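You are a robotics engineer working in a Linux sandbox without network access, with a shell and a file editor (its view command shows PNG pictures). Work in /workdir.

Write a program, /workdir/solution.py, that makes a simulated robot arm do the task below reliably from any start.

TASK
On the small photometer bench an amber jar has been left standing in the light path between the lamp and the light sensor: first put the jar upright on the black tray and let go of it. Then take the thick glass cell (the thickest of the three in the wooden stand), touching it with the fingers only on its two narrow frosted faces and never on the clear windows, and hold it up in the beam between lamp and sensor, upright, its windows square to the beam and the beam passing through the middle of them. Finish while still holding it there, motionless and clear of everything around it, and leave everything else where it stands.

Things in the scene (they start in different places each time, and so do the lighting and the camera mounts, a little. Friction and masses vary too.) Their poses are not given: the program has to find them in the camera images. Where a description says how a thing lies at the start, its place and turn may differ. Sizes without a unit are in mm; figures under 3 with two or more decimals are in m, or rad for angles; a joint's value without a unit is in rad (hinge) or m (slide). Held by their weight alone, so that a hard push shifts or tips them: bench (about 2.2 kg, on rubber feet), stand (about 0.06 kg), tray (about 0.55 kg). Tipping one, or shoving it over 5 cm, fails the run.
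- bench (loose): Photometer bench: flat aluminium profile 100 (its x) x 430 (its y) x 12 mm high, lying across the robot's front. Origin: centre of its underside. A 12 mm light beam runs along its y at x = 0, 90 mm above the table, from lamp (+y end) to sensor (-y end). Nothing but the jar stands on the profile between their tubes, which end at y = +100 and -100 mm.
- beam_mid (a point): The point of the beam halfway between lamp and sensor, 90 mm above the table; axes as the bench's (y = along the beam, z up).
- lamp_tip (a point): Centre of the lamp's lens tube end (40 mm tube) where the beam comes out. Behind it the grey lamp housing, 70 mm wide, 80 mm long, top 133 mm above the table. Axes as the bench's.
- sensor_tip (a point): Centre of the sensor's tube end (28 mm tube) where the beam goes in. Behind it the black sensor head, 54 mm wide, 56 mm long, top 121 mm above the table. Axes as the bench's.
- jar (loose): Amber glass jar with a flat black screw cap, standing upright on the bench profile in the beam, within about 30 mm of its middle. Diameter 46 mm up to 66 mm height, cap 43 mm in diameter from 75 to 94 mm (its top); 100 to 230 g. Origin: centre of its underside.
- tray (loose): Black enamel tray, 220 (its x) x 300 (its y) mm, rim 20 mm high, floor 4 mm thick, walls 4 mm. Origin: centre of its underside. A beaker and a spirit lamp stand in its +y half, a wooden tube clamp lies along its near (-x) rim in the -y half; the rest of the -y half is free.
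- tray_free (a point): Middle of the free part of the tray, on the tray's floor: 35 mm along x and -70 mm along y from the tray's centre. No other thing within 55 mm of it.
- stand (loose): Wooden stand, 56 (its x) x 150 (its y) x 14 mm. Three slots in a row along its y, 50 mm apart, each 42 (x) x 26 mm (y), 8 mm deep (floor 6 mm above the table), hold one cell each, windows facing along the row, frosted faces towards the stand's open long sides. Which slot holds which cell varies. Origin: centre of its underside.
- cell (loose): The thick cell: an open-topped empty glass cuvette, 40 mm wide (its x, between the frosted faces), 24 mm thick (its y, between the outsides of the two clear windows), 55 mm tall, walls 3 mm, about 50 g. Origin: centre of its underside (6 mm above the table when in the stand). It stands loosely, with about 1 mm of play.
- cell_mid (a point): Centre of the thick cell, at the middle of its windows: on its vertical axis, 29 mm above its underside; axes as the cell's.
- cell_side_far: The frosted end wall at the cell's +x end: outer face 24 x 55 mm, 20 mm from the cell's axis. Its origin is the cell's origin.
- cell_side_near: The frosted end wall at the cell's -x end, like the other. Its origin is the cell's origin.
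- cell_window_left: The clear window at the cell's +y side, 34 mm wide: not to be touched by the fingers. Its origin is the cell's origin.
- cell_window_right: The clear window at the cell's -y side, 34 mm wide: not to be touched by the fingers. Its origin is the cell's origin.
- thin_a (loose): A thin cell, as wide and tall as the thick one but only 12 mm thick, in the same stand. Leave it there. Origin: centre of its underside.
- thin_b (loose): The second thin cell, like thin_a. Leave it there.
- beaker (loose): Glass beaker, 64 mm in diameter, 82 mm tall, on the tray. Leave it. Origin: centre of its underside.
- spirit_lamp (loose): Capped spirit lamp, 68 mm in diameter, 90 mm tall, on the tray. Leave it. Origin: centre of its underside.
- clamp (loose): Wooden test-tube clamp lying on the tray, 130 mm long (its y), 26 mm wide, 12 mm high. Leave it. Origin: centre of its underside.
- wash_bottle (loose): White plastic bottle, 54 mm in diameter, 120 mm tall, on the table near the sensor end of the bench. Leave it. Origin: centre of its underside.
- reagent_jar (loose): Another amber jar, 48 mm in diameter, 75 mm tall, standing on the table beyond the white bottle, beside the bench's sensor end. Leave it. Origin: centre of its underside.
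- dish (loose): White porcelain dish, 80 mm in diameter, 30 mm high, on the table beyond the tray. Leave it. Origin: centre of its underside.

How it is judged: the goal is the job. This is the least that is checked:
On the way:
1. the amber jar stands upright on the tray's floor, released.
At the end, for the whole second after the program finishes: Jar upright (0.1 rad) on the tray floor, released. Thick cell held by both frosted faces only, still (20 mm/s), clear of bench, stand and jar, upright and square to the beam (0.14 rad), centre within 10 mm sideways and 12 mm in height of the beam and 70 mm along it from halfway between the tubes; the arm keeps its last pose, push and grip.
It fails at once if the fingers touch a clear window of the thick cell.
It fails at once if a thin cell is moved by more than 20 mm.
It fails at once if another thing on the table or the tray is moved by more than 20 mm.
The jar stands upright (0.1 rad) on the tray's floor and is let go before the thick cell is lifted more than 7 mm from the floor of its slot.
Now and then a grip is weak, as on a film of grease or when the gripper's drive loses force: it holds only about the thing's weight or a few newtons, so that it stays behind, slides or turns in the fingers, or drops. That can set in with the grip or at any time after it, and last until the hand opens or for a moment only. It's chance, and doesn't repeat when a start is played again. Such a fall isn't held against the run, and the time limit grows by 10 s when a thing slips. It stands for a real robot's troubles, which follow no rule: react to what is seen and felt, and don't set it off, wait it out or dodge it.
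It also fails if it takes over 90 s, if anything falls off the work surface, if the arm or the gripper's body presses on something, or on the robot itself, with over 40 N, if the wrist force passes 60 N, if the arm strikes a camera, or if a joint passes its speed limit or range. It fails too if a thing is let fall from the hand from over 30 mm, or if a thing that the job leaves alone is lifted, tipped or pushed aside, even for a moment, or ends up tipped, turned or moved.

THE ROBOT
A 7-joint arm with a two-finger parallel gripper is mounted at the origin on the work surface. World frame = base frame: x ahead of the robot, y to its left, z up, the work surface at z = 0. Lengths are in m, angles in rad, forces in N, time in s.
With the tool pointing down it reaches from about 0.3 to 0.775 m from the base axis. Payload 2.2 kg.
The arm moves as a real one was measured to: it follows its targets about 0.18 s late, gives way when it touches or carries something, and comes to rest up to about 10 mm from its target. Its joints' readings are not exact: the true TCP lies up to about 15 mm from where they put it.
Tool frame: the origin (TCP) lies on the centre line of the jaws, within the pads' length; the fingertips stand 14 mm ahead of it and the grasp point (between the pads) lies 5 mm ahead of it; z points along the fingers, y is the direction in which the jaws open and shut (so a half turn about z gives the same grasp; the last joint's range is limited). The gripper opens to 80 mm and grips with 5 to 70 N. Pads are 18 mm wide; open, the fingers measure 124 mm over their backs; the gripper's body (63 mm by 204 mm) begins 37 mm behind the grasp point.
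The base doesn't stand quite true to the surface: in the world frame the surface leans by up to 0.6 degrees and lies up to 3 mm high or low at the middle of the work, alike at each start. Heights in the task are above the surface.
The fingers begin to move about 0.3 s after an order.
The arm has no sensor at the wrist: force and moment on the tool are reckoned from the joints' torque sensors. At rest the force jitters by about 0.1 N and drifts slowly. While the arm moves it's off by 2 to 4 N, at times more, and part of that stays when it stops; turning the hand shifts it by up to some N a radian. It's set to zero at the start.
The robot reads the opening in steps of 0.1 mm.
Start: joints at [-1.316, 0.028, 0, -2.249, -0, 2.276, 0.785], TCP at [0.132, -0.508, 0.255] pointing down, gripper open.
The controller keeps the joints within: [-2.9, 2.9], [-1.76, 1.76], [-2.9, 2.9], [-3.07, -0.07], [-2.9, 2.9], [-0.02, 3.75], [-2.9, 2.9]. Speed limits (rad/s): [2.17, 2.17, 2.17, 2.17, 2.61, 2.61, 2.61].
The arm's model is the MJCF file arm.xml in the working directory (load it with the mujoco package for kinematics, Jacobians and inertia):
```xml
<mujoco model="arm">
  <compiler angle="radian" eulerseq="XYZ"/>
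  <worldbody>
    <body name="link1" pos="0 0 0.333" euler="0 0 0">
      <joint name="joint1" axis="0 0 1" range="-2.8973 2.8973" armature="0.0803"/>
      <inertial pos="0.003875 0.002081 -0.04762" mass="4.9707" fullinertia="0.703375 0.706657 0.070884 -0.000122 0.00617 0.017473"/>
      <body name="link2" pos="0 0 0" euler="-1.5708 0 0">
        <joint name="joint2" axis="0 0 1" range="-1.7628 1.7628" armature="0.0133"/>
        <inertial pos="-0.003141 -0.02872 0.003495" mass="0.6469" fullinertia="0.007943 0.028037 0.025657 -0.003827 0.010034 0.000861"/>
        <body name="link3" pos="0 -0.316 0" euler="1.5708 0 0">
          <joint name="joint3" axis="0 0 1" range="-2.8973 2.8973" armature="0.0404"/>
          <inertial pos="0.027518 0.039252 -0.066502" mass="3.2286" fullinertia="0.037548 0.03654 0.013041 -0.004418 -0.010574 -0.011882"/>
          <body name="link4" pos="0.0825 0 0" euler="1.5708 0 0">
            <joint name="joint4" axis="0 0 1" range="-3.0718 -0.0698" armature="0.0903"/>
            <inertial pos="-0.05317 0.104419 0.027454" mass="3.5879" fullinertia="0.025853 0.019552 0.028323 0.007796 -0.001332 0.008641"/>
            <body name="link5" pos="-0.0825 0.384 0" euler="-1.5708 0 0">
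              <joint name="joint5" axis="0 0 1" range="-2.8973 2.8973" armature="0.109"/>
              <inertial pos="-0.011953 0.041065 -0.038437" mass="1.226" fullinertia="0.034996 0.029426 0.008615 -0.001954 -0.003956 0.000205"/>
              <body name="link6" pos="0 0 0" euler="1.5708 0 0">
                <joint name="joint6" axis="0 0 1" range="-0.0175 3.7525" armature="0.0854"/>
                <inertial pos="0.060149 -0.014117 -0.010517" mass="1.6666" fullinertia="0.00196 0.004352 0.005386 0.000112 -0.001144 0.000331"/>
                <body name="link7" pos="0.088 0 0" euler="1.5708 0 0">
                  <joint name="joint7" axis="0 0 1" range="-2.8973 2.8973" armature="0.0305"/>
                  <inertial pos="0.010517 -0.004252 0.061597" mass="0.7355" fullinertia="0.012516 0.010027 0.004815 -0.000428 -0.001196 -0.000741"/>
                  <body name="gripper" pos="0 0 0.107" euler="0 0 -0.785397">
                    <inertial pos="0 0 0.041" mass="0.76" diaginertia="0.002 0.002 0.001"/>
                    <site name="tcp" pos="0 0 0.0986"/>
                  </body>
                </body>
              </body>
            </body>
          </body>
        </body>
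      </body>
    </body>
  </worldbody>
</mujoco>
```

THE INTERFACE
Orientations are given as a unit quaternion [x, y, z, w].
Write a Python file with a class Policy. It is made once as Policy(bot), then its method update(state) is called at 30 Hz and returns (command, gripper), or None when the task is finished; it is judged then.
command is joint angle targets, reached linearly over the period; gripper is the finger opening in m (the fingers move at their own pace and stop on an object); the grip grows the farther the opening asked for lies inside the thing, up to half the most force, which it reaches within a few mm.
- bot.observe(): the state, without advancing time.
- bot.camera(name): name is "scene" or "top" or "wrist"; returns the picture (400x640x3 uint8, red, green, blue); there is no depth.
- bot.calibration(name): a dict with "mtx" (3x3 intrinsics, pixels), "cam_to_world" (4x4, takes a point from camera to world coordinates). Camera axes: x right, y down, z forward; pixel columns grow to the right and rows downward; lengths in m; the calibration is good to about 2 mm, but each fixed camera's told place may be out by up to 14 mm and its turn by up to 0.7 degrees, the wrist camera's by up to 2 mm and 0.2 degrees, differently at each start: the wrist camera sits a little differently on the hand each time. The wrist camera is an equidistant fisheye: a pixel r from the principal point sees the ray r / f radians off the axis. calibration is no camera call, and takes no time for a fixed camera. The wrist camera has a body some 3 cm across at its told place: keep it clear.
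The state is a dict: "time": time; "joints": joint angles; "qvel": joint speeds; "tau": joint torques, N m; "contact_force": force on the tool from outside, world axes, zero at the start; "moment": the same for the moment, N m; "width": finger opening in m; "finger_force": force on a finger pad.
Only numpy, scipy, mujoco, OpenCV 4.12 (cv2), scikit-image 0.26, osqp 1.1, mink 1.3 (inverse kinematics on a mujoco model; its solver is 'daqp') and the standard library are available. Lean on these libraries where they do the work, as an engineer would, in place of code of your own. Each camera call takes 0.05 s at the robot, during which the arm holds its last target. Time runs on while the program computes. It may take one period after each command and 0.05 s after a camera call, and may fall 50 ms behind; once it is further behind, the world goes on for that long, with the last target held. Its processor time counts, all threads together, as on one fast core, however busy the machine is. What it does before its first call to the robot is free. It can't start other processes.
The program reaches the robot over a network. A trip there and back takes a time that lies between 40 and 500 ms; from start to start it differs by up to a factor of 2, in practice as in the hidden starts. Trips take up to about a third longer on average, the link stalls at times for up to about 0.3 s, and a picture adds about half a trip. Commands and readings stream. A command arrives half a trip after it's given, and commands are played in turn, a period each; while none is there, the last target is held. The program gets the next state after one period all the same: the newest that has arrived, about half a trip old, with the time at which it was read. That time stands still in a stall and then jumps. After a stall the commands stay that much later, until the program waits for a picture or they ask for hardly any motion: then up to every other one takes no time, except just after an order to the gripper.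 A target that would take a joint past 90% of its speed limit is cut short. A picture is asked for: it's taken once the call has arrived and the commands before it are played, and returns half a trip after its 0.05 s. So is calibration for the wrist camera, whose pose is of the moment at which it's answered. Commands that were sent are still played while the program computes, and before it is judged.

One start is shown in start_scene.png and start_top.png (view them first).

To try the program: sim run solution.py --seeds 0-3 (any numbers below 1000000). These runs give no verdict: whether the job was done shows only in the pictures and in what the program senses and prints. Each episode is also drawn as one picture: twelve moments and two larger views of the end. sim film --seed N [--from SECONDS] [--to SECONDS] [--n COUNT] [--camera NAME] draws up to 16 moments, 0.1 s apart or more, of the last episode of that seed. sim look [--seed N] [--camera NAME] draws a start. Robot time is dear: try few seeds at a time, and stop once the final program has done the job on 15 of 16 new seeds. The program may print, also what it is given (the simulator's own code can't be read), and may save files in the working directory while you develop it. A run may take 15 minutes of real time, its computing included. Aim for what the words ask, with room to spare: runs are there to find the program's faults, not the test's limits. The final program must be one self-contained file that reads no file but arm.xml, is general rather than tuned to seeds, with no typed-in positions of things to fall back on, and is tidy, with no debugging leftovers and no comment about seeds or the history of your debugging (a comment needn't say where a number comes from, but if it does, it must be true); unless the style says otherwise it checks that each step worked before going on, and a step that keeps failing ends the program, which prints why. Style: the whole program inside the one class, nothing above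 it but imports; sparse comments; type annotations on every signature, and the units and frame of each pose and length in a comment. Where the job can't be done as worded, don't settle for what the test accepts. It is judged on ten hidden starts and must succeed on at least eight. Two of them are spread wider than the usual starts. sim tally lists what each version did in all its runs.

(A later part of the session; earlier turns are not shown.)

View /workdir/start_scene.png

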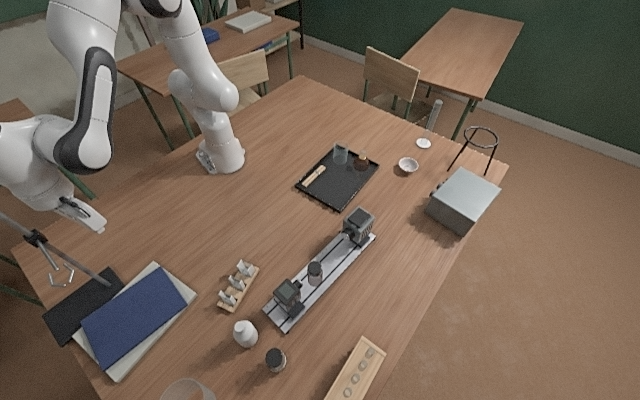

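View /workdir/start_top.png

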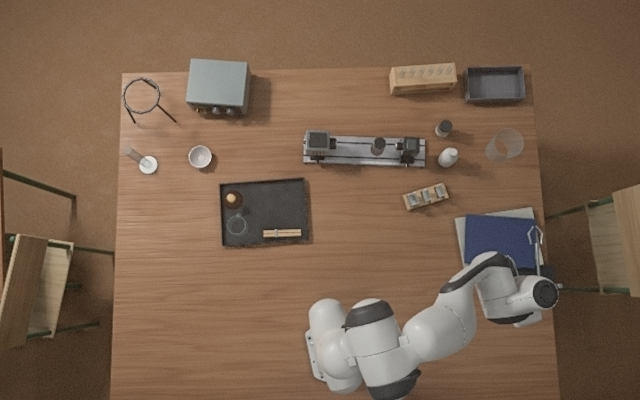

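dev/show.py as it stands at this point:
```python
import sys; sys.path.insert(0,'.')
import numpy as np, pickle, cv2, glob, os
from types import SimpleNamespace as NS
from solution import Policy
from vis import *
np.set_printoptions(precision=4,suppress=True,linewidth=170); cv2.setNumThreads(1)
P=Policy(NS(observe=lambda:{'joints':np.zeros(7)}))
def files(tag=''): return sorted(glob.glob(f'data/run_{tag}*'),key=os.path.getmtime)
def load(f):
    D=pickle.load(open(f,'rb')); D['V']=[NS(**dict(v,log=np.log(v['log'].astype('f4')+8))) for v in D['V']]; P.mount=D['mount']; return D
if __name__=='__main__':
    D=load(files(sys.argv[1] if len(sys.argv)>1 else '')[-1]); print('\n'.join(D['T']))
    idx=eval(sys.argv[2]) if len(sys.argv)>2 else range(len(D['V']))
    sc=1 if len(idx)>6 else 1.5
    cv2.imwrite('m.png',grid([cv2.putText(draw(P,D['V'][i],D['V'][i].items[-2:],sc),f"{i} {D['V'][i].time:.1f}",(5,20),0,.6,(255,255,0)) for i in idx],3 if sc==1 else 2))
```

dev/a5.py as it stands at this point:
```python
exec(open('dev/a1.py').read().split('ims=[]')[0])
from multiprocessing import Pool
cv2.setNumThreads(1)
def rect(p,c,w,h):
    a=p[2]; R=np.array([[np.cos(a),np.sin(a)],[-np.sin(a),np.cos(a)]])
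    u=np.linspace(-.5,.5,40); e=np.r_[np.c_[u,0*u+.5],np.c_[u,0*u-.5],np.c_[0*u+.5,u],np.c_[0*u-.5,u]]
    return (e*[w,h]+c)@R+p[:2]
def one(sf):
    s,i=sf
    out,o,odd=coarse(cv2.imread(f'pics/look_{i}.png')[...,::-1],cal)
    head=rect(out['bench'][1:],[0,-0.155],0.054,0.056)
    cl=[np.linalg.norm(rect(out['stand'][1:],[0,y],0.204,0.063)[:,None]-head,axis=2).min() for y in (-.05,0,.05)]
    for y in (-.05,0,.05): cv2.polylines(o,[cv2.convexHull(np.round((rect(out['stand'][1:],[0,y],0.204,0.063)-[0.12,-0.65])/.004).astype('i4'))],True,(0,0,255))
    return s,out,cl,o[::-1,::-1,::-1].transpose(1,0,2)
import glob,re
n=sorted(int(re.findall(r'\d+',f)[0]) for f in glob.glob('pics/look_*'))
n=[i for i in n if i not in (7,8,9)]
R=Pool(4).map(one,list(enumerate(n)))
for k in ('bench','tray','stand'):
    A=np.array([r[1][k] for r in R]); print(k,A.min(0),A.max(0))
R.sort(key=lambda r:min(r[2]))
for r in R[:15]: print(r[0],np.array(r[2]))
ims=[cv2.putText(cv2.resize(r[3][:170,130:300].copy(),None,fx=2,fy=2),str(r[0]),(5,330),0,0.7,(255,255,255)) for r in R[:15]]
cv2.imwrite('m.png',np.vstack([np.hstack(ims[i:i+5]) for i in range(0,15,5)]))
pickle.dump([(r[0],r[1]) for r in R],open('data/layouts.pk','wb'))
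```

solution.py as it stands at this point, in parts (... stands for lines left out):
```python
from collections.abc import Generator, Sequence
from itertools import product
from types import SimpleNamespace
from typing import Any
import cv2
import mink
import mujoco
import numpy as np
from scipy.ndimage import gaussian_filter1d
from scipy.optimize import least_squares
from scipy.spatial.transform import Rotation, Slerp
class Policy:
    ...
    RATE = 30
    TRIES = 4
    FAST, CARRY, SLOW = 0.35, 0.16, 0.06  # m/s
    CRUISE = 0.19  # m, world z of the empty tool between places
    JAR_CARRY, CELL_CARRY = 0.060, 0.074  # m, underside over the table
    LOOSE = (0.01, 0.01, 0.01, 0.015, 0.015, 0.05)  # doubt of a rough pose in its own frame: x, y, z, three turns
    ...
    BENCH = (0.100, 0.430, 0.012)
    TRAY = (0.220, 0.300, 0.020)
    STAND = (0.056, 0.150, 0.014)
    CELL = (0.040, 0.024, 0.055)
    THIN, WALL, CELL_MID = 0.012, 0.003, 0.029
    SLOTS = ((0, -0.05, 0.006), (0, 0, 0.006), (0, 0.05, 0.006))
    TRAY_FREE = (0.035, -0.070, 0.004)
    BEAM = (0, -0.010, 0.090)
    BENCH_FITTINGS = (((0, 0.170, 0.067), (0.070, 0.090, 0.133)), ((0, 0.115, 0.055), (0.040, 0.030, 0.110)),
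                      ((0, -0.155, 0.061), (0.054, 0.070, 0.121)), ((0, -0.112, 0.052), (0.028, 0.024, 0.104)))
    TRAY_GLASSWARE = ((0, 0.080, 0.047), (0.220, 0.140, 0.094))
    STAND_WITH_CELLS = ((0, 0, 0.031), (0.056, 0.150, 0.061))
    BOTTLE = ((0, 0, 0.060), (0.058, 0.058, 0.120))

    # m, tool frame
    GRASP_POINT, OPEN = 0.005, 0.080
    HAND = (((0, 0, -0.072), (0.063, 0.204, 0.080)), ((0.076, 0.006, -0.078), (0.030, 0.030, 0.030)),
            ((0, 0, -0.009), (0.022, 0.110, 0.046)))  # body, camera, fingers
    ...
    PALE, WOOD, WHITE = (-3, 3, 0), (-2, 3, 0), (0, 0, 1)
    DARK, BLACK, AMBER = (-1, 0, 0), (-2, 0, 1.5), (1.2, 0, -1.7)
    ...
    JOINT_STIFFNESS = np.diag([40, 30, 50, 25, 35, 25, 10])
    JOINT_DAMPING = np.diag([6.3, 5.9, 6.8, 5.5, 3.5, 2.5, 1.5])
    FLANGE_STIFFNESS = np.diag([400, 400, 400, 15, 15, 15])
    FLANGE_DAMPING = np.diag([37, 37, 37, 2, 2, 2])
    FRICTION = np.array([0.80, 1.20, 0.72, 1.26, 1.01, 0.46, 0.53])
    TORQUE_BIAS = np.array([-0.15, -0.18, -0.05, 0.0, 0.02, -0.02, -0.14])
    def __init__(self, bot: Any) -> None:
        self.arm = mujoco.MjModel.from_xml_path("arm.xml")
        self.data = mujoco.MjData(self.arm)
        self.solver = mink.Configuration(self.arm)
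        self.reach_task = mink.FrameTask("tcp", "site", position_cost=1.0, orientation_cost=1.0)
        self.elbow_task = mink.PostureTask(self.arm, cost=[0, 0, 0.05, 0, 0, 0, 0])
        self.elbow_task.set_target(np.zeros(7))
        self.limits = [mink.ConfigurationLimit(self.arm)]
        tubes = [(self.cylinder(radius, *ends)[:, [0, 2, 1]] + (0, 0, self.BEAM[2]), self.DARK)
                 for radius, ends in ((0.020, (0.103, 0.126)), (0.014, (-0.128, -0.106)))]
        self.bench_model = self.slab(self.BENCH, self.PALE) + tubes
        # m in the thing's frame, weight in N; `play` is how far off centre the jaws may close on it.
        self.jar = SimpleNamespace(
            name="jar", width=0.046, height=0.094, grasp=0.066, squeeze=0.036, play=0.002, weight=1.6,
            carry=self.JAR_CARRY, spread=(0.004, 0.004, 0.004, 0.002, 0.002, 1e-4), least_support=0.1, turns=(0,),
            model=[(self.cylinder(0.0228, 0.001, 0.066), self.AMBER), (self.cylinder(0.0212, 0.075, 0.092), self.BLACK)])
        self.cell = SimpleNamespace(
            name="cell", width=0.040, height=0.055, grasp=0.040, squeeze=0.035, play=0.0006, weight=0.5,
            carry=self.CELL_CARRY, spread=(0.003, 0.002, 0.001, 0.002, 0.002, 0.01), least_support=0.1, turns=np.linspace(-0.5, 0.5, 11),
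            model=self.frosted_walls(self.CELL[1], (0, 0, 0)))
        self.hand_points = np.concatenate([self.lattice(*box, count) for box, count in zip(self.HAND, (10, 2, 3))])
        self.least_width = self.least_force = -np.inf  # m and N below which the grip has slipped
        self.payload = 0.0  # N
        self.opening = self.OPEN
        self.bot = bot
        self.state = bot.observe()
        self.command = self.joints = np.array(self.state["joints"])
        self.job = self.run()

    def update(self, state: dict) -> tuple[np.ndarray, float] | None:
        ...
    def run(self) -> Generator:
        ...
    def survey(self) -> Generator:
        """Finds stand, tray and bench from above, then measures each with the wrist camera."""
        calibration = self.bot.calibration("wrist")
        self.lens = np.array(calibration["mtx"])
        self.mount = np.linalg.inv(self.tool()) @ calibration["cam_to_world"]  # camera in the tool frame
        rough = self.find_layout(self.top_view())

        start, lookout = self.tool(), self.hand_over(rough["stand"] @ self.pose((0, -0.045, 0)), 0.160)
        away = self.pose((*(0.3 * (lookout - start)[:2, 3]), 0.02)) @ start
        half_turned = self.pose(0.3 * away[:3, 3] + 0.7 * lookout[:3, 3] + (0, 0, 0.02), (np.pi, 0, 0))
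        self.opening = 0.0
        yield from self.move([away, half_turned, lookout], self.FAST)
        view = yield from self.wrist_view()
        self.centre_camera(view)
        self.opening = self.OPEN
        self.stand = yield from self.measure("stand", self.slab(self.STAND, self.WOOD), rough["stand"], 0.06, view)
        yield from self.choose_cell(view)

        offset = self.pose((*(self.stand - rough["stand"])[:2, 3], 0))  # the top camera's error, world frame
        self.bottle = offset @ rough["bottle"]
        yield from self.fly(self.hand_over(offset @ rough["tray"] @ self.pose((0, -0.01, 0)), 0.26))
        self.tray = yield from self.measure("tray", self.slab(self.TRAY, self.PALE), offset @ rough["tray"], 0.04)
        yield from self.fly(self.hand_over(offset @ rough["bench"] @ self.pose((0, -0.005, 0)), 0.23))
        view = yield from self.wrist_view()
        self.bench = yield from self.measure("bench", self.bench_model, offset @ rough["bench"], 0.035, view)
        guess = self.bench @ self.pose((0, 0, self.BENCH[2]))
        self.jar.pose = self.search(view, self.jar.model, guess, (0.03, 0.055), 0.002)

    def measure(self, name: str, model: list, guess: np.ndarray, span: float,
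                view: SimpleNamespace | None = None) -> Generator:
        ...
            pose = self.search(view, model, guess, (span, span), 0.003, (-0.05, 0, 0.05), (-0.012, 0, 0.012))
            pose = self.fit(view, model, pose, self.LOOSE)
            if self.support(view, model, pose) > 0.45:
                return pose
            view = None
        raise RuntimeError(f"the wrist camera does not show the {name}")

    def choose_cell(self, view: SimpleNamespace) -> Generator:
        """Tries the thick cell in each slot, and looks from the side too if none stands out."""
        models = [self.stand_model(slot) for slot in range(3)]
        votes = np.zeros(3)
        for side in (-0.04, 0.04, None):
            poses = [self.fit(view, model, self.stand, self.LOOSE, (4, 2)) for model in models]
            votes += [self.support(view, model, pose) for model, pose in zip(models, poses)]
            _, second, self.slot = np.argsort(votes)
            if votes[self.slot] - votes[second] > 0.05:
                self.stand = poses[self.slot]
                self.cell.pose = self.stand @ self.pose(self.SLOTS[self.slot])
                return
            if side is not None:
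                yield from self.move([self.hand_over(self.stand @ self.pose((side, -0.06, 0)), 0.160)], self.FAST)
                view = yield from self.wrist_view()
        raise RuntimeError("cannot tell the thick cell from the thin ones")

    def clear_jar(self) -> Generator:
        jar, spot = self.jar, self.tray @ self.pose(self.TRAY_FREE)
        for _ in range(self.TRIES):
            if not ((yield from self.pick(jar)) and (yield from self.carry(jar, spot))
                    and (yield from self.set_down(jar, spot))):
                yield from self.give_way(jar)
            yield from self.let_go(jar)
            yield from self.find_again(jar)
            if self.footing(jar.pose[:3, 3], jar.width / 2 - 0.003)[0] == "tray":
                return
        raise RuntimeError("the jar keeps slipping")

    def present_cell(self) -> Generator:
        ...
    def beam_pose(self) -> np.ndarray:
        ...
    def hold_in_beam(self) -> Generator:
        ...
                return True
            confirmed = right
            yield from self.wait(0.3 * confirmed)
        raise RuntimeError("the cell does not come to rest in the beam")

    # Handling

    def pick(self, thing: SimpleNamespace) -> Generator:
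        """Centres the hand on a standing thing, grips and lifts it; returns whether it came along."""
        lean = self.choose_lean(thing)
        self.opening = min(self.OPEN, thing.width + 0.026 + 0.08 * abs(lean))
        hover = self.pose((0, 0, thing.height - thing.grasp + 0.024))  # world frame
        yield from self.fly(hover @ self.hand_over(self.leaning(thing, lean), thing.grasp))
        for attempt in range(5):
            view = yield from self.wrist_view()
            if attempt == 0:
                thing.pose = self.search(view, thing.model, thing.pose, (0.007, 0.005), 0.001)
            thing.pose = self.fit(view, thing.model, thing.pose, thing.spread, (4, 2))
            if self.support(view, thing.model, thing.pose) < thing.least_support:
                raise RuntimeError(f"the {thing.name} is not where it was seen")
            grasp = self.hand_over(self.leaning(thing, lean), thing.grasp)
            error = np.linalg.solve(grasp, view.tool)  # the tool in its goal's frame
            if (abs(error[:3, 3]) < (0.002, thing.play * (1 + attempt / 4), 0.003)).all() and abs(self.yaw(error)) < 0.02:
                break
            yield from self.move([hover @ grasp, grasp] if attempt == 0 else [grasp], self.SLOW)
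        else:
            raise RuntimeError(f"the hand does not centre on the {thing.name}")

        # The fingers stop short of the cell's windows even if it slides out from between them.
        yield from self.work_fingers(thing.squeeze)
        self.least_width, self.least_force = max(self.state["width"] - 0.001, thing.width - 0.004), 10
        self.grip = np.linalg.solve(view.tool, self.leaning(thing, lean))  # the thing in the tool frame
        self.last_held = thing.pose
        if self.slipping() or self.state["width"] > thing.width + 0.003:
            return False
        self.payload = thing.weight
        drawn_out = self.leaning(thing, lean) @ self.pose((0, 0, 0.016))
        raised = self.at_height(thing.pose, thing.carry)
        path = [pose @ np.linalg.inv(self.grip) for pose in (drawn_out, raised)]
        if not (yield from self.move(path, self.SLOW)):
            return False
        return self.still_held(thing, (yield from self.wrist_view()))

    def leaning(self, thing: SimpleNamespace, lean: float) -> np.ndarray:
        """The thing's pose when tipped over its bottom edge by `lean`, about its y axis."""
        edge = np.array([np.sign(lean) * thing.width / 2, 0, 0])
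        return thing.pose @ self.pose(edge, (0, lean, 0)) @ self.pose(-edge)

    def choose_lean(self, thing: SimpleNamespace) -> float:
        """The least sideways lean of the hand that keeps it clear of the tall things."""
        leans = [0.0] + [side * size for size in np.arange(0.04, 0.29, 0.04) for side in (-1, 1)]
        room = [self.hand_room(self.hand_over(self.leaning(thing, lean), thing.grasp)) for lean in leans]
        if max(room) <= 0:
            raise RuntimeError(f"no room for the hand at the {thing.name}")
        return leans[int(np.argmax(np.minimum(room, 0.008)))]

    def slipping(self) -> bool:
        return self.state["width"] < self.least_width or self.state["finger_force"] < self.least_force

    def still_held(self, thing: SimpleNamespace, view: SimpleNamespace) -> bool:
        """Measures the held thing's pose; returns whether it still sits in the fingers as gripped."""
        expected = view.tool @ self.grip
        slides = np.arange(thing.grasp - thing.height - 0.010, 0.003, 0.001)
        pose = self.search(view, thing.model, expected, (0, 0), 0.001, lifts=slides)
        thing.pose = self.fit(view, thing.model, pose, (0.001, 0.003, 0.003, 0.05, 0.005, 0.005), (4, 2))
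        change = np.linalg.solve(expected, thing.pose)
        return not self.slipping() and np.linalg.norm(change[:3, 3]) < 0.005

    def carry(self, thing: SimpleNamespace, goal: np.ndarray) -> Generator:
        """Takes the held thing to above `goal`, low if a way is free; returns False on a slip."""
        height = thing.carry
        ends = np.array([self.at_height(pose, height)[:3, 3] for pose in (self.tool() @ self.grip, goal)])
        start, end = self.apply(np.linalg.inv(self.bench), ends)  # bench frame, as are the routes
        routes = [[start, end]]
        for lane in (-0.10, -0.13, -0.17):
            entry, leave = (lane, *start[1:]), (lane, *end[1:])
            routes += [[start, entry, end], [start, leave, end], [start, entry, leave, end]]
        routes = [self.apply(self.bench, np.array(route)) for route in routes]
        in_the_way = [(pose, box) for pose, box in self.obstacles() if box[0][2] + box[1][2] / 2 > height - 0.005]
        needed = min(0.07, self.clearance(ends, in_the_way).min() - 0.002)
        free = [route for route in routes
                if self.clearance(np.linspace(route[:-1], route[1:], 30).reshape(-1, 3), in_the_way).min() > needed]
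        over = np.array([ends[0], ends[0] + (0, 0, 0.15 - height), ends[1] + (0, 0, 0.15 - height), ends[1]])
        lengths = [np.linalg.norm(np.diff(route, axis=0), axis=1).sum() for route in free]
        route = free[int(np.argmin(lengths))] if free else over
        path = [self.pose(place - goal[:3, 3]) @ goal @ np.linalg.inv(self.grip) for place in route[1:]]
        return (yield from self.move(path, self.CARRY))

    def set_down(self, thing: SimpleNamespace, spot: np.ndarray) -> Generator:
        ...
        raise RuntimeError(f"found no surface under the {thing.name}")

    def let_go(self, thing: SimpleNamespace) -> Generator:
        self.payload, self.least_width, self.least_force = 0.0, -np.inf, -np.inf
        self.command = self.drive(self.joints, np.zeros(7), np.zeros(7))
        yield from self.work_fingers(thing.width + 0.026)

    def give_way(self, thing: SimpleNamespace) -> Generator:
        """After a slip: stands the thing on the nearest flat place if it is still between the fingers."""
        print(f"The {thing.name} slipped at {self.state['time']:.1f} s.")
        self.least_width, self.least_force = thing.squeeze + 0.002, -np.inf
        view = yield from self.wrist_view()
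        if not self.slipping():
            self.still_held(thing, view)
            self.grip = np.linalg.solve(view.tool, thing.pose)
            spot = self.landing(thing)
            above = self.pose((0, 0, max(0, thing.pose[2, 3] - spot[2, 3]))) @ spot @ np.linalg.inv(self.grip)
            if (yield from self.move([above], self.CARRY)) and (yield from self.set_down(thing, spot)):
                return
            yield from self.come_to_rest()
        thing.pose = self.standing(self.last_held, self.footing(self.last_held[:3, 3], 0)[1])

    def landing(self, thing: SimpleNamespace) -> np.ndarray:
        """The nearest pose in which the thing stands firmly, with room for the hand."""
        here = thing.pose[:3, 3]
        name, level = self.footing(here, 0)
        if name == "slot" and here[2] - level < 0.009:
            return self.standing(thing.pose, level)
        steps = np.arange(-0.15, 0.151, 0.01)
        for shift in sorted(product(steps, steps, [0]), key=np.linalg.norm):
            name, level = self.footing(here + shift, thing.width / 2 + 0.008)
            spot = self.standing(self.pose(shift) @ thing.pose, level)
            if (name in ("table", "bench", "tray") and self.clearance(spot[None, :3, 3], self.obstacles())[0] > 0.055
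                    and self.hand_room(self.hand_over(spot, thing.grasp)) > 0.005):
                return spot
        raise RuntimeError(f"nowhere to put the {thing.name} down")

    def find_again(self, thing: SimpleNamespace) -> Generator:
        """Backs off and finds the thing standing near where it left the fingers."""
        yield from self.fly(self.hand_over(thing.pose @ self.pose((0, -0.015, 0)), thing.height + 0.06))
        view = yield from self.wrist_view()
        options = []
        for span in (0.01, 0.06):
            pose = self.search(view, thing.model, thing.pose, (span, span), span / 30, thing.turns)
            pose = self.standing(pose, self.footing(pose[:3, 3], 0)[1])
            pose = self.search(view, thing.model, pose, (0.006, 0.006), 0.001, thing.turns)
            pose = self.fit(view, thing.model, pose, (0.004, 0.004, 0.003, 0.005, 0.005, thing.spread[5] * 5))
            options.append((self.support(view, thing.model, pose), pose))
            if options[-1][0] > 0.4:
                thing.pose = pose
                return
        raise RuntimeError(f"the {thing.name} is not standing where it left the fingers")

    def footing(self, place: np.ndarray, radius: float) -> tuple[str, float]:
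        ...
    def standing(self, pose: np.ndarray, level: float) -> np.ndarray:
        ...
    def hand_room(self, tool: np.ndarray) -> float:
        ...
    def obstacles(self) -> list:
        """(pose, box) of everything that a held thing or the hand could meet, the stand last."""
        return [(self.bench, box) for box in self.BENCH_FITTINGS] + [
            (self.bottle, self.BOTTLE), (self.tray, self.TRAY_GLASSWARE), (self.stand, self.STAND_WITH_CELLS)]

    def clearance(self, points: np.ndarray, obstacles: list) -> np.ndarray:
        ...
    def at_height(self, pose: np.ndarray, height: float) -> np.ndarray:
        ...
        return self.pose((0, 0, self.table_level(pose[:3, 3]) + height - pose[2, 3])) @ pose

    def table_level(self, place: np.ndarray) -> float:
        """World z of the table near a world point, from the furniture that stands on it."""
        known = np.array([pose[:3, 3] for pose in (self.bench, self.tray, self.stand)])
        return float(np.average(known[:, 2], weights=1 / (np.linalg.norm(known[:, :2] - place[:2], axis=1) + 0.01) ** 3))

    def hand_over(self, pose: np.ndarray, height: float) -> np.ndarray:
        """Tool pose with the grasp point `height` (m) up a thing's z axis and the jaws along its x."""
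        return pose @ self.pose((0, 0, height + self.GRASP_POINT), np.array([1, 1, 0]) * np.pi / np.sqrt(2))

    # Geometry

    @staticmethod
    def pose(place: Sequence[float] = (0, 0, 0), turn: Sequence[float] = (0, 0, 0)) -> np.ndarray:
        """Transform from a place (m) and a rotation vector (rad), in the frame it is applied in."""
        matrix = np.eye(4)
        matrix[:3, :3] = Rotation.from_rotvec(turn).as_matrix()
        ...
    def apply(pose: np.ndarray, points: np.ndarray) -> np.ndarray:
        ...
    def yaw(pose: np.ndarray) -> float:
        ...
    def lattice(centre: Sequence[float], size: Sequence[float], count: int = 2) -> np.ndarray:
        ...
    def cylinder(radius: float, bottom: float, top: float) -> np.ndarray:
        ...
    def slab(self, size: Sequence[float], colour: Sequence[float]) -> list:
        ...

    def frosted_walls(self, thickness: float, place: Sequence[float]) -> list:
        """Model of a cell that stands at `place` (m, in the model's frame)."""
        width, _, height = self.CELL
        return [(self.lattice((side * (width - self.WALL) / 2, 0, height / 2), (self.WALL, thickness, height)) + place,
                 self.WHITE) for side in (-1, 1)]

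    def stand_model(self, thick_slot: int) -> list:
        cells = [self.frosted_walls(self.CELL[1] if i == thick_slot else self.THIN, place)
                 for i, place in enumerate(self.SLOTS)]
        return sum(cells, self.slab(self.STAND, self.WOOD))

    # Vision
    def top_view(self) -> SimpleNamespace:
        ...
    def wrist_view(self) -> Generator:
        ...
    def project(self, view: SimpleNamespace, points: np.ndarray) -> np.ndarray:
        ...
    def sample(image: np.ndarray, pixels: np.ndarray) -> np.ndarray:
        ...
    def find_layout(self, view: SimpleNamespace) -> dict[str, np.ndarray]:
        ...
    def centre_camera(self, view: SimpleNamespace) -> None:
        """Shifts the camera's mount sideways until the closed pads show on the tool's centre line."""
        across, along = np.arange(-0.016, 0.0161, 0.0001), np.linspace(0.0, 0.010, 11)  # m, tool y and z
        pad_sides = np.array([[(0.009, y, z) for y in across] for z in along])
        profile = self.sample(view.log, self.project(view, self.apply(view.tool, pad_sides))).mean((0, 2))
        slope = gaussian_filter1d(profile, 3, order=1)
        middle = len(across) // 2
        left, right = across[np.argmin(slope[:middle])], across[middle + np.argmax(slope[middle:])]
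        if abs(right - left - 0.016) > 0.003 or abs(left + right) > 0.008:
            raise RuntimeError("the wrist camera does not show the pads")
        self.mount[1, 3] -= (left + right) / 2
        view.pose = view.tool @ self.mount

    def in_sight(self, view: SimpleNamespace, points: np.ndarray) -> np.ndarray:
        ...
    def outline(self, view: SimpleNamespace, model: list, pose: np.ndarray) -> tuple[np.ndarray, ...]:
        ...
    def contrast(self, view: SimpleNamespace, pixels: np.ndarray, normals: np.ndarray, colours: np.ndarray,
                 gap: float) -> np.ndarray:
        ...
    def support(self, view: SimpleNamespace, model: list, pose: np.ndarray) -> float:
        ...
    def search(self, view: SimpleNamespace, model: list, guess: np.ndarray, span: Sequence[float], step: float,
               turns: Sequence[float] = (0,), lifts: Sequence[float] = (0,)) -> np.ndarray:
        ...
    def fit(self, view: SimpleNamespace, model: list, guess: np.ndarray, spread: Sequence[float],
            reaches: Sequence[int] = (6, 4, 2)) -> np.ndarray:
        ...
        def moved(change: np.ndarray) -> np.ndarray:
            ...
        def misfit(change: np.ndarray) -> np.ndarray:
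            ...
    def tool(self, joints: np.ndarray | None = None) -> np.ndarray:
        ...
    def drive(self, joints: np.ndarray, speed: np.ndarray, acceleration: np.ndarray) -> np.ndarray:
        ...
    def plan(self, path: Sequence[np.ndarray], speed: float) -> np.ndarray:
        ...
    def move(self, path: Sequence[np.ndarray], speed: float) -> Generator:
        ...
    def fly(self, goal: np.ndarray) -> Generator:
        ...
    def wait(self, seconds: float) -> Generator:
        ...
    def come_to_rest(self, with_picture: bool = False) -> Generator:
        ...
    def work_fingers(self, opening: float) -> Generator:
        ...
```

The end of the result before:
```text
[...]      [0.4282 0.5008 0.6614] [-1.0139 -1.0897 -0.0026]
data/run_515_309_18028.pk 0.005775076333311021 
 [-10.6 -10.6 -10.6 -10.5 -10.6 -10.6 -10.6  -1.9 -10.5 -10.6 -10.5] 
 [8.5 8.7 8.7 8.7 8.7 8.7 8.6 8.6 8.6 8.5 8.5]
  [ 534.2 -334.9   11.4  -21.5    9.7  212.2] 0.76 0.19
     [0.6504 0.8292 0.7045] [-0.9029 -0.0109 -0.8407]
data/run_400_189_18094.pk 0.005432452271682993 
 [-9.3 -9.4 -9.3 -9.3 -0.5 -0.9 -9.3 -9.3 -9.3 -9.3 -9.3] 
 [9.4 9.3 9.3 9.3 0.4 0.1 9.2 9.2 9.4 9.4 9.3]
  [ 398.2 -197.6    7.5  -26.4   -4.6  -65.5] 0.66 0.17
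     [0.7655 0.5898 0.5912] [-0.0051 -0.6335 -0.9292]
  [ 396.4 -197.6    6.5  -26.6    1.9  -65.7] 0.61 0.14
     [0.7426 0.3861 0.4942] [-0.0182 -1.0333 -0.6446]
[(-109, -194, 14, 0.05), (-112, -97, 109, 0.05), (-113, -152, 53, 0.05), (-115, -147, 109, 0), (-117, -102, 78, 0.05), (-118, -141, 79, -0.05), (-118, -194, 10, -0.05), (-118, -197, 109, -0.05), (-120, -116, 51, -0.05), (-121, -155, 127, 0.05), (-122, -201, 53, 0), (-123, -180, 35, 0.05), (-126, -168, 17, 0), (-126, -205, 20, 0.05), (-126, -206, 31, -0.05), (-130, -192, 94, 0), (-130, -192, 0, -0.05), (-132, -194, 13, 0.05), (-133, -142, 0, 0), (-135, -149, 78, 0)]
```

```bash
cd /workdir; cat > dev/ed.py <<'E'
s=open('solution.py').read()
def rep(a,b):
    global s
    assert s.count(a)==1,(s.count(a),a); s=s.replace(a,b)
def between(a,b,new):
    global s
    i=s.index(a); j=s.index(b,i); s=s[:i]+new+s[j:]
def save(): open('solution.py','w').write(s)
E
cat > dev/e1.py <<'E'
exec(open('dev/ed.py').read())
rep('abs(right - left - 0.016) > 0.003','abs(right - left - 0.019) > 0.002')
between('    BENCH_FITTINGS','    TRAY_GLASS','''    BENCH_FITTINGS = (((0, 0.166, 0.0665), (0.070, 0.080, 0.133)), ((0, 0.113, 0.055), (0.040, 0.026, 0.110)),
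                      ((0, -0.155, 0.0605), (0.054, 0.058, 0.121)), ((0, -0.113, 0.052), (0.028, 0.026, 0.104)))
''')
between('    HAND = ','\n    # Weights','''    HAND = (((0, 0, -0.072), (0.046, 0.204, 0.080)), ((0, 0, -0.072), (0.063, 0.100, 0.080)),  # ends, middle
            ((0.076, 0.006, -0.078), (0.030, 0.030, 0.030)), ((0, 0, -0.009), (0.022, 0.110, 0.046)))  # camera, jaws
''')
rep('(10, 2, 3)','(10, 3, 2, 3)')
rep('''self.pose((0, -0.045, 0)), 0.160)
        away''','''self.pose((0, -0.035, 0)), 0.175)
        away''')
rep('''self.measure("stand", self.slab(self.STAND, self.WOOD), rough["stand"], 0.06, view)''','''self.measure("stand", self.stand_model(), rough["stand"], 0.06, view)''')
rep('def stand_model(self, thick_slot: int) -> list:','def stand_model(self, thick_slot: int | None = None) -> list:')
between('    def choose_cell(','    def clear_jar(','''    def choose_cell(self, view: SimpleNamespace) -> Generator:
        """The thick cell is the one whose frosted walls are still bright on top beyond a thin cell's ends."""
        half_width = (self.CELL[0] - self.WALL) / 2
        tops = np.array([np.add(slot, (x, y, self.CELL[2])) for slot in self.SLOTS  # stand's frame
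                         for x in (-half_width, half_width) for y in (-0.009, 0, 0.009)])
        for _ in range(3):
            blue = self.sample(view.log[..., 2], self.project(view, self.apply(self.stand, tops))[None]).reshape(3, 2, 3)
            dimming = (blue[..., 1] - blue.min(2)).mean(1)
            self.slot, second, _ = np.argsort(dimming)
            if dimming[self.slot] < 0.2 < dimming[second] - dimming[self.slot] and self.in_sight(
                    view, self.apply(self.stand, tops)).all():
                self.stand = self.fit(view, self.stand_model(self.slot), self.stand, self.LOOSE, (4, 2))
                self.cell.pose = self.stand @ self.pose(self.SLOTS[self.slot])
                return
            yield from self.move([self.hand_over(self.stand @ self.pose((0, -0.04, 0)), 0.165)], self.FAST)
            view = yield from self.wrist_view()
            self.stand = yield from self.measure("stand", self.stand_model(), self.stand, 0.02, view)
        raise RuntimeError("cannot tell the thick cell from the thin ones")

''')
between('    def pick(','    def slipping(','''    def pick(self, thing: SimpleNamespace) -> Generator:
        """Centres the hand on a standing thing, grips and lifts it; returns whether it is held squarely."""
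        tilt = self.choose_tilt(thing)
        self.opening = min(self.OPEN, thing.width + 0.026 + 0.03 * abs(tilt[1]))
        hover = self.pose((0, 0, thing.height - thing.grasp + 0.026))  # world frame
        yield from self.fly(hover @ self.hand_over(thing.pose, thing.grasp, tilt))
        for attempt in range(5):
            view = yield from self.wrist_view()
            if attempt == 0:
                thing.pose = self.search(view, thing.model, thing.pose, (0.007, 0.007), 0.001)
            thing.pose = self.fit(view, thing.model, thing.pose, thing.spread, (4, 2))
            if self.support(view, thing.model, thing.pose) < 0.3:
                raise RuntimeError(f"the {thing.name} is not where it was seen")
            grasp = self.hand_over(thing.pose, thing.grasp, tilt)
            error = np.linalg.solve(grasp, view.tool)  # the tool in its goal's frame
            allowed = (0.002, thing.play * (1 + attempt / 4), 0.003)
            if (abs(error[:3, 3]) < allowed).all() and abs(self.yaw(error)) < 0.02:
                break
            if attempt > 0:
                grasp = grasp @ self.pose(np.clip(np.linalg.solve(view.tool, self.aim)[:3, 3], -0.0015, 0.0015))
            self.aim = grasp
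            yield from self.move([hover @ grasp, grasp] if attempt == 0 else [grasp], self.SLOW)
        else:
            raise RuntimeError(f"the hand does not centre on the {thing.name}")

        yield from self.work_fingers(thing.squeeze)
        self.least_width, self.least_force = max(self.state["width"] - 0.001, thing.width - 0.004), 10
        self.grip = np.linalg.solve(view.tool, thing.pose)  # the thing in the tool frame
        self.last_held = thing.pose
        if self.slipping():
            return False
        self.payload = thing.weight
        lifted = [thing.pose @ self.pose((0, 0, 0.016)), self.at_height(thing.pose, thing.carry)]
        if not (yield from self.move([pose @ np.linalg.inv(self.grip) for pose in lifted], self.SLOW)):
            return False
        # A hand that leans sideways holds by its pads' edges only: the thing has to be gripped afresh.
        return tilt[1] == 0 and self.still_held(thing, (yield from self.wrist_view()))

    def choose_tilt(self, thing: SimpleNamespace) -> tuple[float, float]:
        """Tilts of the hand about the thing's x and y that clear the tall things; about x the pads stay flat."""
        options = sorted(product(np.arange(-3, 4) * 0.15, np.arange(-6, 7) * 0.06), key=self.tilt_cost)
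        best, most_room = None, 0.0
        for tilt in options:
            room = self.hand_room(self.hand_over(thing.pose, thing.grasp, tilt))
            if room > 0.005:
                return tilt
            if room > most_room:
                best, most_room = tilt, room
        if best is None:
            raise RuntimeError(f"no room for the hand at the {thing.name}")
        return best

    @staticmethod
    def tilt_cost(tilt: tuple[float, float]) -> float:
        return abs(tilt[0]) + 8 * abs(tilt[1])

''')
rep('''            if attempt > 0:
                grasp = grasp @ self.pose(np.clip(np.linalg.solve(view.tool, self.aim)[:3, 3], -0.0015, 0.0015))
            self.aim = grasp
            yield from self.move([hover @ grasp, grasp] if attempt == 0 else [grasp], self.SLOW)
''','''            yield from self.move([hover @ grasp, grasp] if attempt == 0 else [grasp], self.SLOW)
''')
between('        slides = np.arange','    def carry(','''        slides = np.arange(thing.grasp - thing.height - 0.010, 0.003, 0.001)
        best, best_support = expected, -1.0
        for turn in [(0, 0, 0), *[(a, 0, 0) for a in (-0.2, 0.2, -0.4, 0.4)], *[(0, a, 0) for a in (-0.1, 0.1, -0.2, 0.2)]]:
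            pose = expected @ self.pose((0, 0, thing.grasp), turn) @ self.pose((0, 0, -thing.grasp))
            pose = self.search(view, thing.model, pose, (0, 0), 0.001, lifts=slides)
            pose = self.fit(view, thing.model, pose, (0.002, 0.004, 0.003, 0.06, 0.04, 0.005), (4, 2))
            support = self.support(view, thing.model, pose)
            if support > best_support:
                best, best_support = pose, support
            if support > 0.45:
                break
        if best_support < 0.2:
            thing.pose = expected
            return False
        thing.pose, change = best, np.linalg.solve(expected, best)
        shift = self.apply(change, np.array([0, 0, thing.grasp])) - (0, 0, thing.grasp)
        return not self.slipping() and np.linalg.norm(shift) < 0.005 and change[2, 2] > np.cos(0.07)

''')
between('    def give_way(','    def find_again(','''    def give_way(self, thing: SimpleNamespace) -> Generator:
        """Gives up a poor grip: stands the thing on the nearest flat place if it is still between the fingers."""
        print(f"The grip on the {thing.name} is not good at {self.state['time']:.1f} s.")
        self.least_width, self.least_force = thing.squeeze + 0.002, -np.inf
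        view = yield from self.wrist_view()
        if not self.slipping():
            self.still_held(thing, view)
            self.grip = np.linalg.solve(view.tool, thing.pose)
            place = thing.pose[:3, 3]
            name, level = self.footing(place, 0)
            if place[2] - level < 0.004:
                thing.pose = self.standing(thing.pose, level)
                return
            if name in ("slot", "stand") and place[2] < self.stand[2, 3] + self.STAND[2] + 0.002:
                spot, path = self.pose((0, 0, self.stand[2, 3] + self.SLOTS[0][2] - place[2])) @ thing.pose, []
            else:
                spot = self.landing(thing)
                rise = max(place[2], self.table_level(place) + 0.03)
                path = [self.pose((0, 0, rise - pose[2, 3])) @ pose @ np.linalg.inv(self.grip) for pose in (thing.pose, spot)]
            if (not path or (yield from self.move(path, self.CARRY))) and (yield from self.set_down(thing, spot)):
                return
            yield from self.come_to_rest()
        thing.pose = self.standing(self.last_held, self.footing(self.last_held[:3, 3], 0)[1])

    def landing(self, thing: SimpleNamespace) -> np.ndarray:
        """The nearest pose in which the thing stands firmly, with room for the hand."""
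        steps = np.arange(-0.15, 0.151, 0.01)
        for shift in sorted(product(steps, steps, [0]), key=np.linalg.norm):
            name, level = self.footing(thing.pose[:3, 3] + shift, thing.width / 2 + 0.008)
            if name not in ("table", "bench", "tray"):
                continue
            spot = self.standing(self.pose(shift) @ thing.pose, level)
            hands = (spot @ np.linalg.inv(self.grip), self.hand_over(spot, thing.grasp))
            if (self.clearance(spot[None, :3, 3], self.obstacles())[0] > 0.055
                    and min(self.hand_room(hand) for hand in hands) > 0.008):
                return spot
        raise RuntimeError(f"nowhere to put the {thing.name} down")

''')
between('    def hand_over(','    # Geometry','''    def hand_over(self, pose: np.ndarray, height: float, tilt: Sequence[float] = (0, 0)) -> np.ndarray:
        """Tool pose with the grasp point `height` (m) up a thing's z axis, jaws along its x, tilted about its x and y."""
        return (pose @ self.pose((0, 0, height), (0, tilt[1], 0)) @ self.pose(turn=(tilt[0], 0, 0))
                @ self.pose((0, 0, self.GRASP_POINT), np.array([1, 1, 0]) * np.pi / np.sqrt(2)))

''')
s=s.replace(' least_support=0.1,','')
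rep('BEAM = (0, -0.010, 0.090)','BEAM = (0, -0.015, 0.090)')
save()
h=open('dev/hook.py').read().replace('choose_lean','choose_tilt'); open('dev/hook.py','w').write(h)
E
python dev/e1.py; cat > dev/a9.py <<'E'
from show import *
from collections import Counter
import time
D=load(files('530')[-1]); V=D['V']; b=V[4].items[0][1]
ims=[draw(P,V[i],[([(P.lattice(*x),P.DARK)],b) for x in P.BENCH_FITTINGS[2:]]) for i in (0,2,4,10)]
cv2.imwrite('m.png',grid(ims,2))
L=pickle.load(open('data/layouts.pk','rb')); C=Counter()
for sd,o in L:
    P.bench,P.stand,P.tray=[P.pose((*o[k][1:3],0),(0,0,o[k][3])) for k in ('bench','stand','tray')]; P.bottle=P.pose((2,2,0))
    for sl in P.SLOTS:
        P.cell.pose=P.stand@P.pose(sl); t=time.time()
        try: r=tuple(np.round(P.choose_tilt(P.cell),2).tolist())
        except RuntimeError: r='none'
        C[r]+=1
        if r!=(0,0): print(sd,sl[1],r,r!='none' and round(P.hand_room(P.hand_over(P.cell.pose,.04,r)),4),round(time.time()-t,2))
print(C)
E
python dev/a9.py
```

View /workdir/m.png

```text
31 -0.05 (0.3, -0.12) 0.0051 0.03
31 0 (-0.3, 0.0) 0.0055 0.0
17 -0.05 (0.45, -0.12) 0.0051 0.03
17 0 (-0.3, -0.18) 0.0064 0.04
79 -0.05 (-0.3, -0.3) 0.0054 0.06
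78 0 (0.15, 0.0) 0.0063 0.0
78 0.05 (0.45, -0.24) 0.0055 0.06
94 -0.05 (0.45, 0.0) 0.0083 0.01
94 0 (-0.3, 0.0) 0.0054 0.0
127 0.05 (0.45, 0.0) 0.0083 0.01
109 -0.05 (0.3, 0.0) 0.0079 0.01
109 0 (0.15, -0.36) 0.006 0.07
109 0.05 (-0.45, -0.18) 0.0052 0.04
110 0.05 (0.45, 0.0) 0.009 0.01
10 -0.05 (-0.45, -0.24) 0.0066 0.06
53 0.05 (0.45, -0.36) 0.0064 0.08
35 0.05 (0.0, -0.24) 0.0058 0.04
0 -0.05 (0.0, -0.12) 0.0062 0.02
0 0 (-0.15, -0.06) 0.0054 0.01
13 0.05 (0.0, -0.06) 0.0055 0.01
84 -0.05 (-0.45, 0.0) 0.0073 0.01
Counter({(0.0, 0.0): 369, (0.45, 0.0): 3, (-0.3, 0.0): 2, (0.3, -0.12): 1, (0.45, -0.12): 1, (-0.3, -0.18): 1, (-0.3, -0.3): 1, (0.15, 0.0): 1, (0.45, -0.24): 1, (0.3, 0.0): 1, (0.15, -0.36): 1, (-0.45, -0.18): 1, (-0.45, -0.24): 1, (0.45, -0.36): 1, (0.0, -0.24): 1, (0.0, -0.12): 1, (-0.15, -0.06): 1, (0.0, -0.06): 1, (-0.45, 0.0): 1})
```

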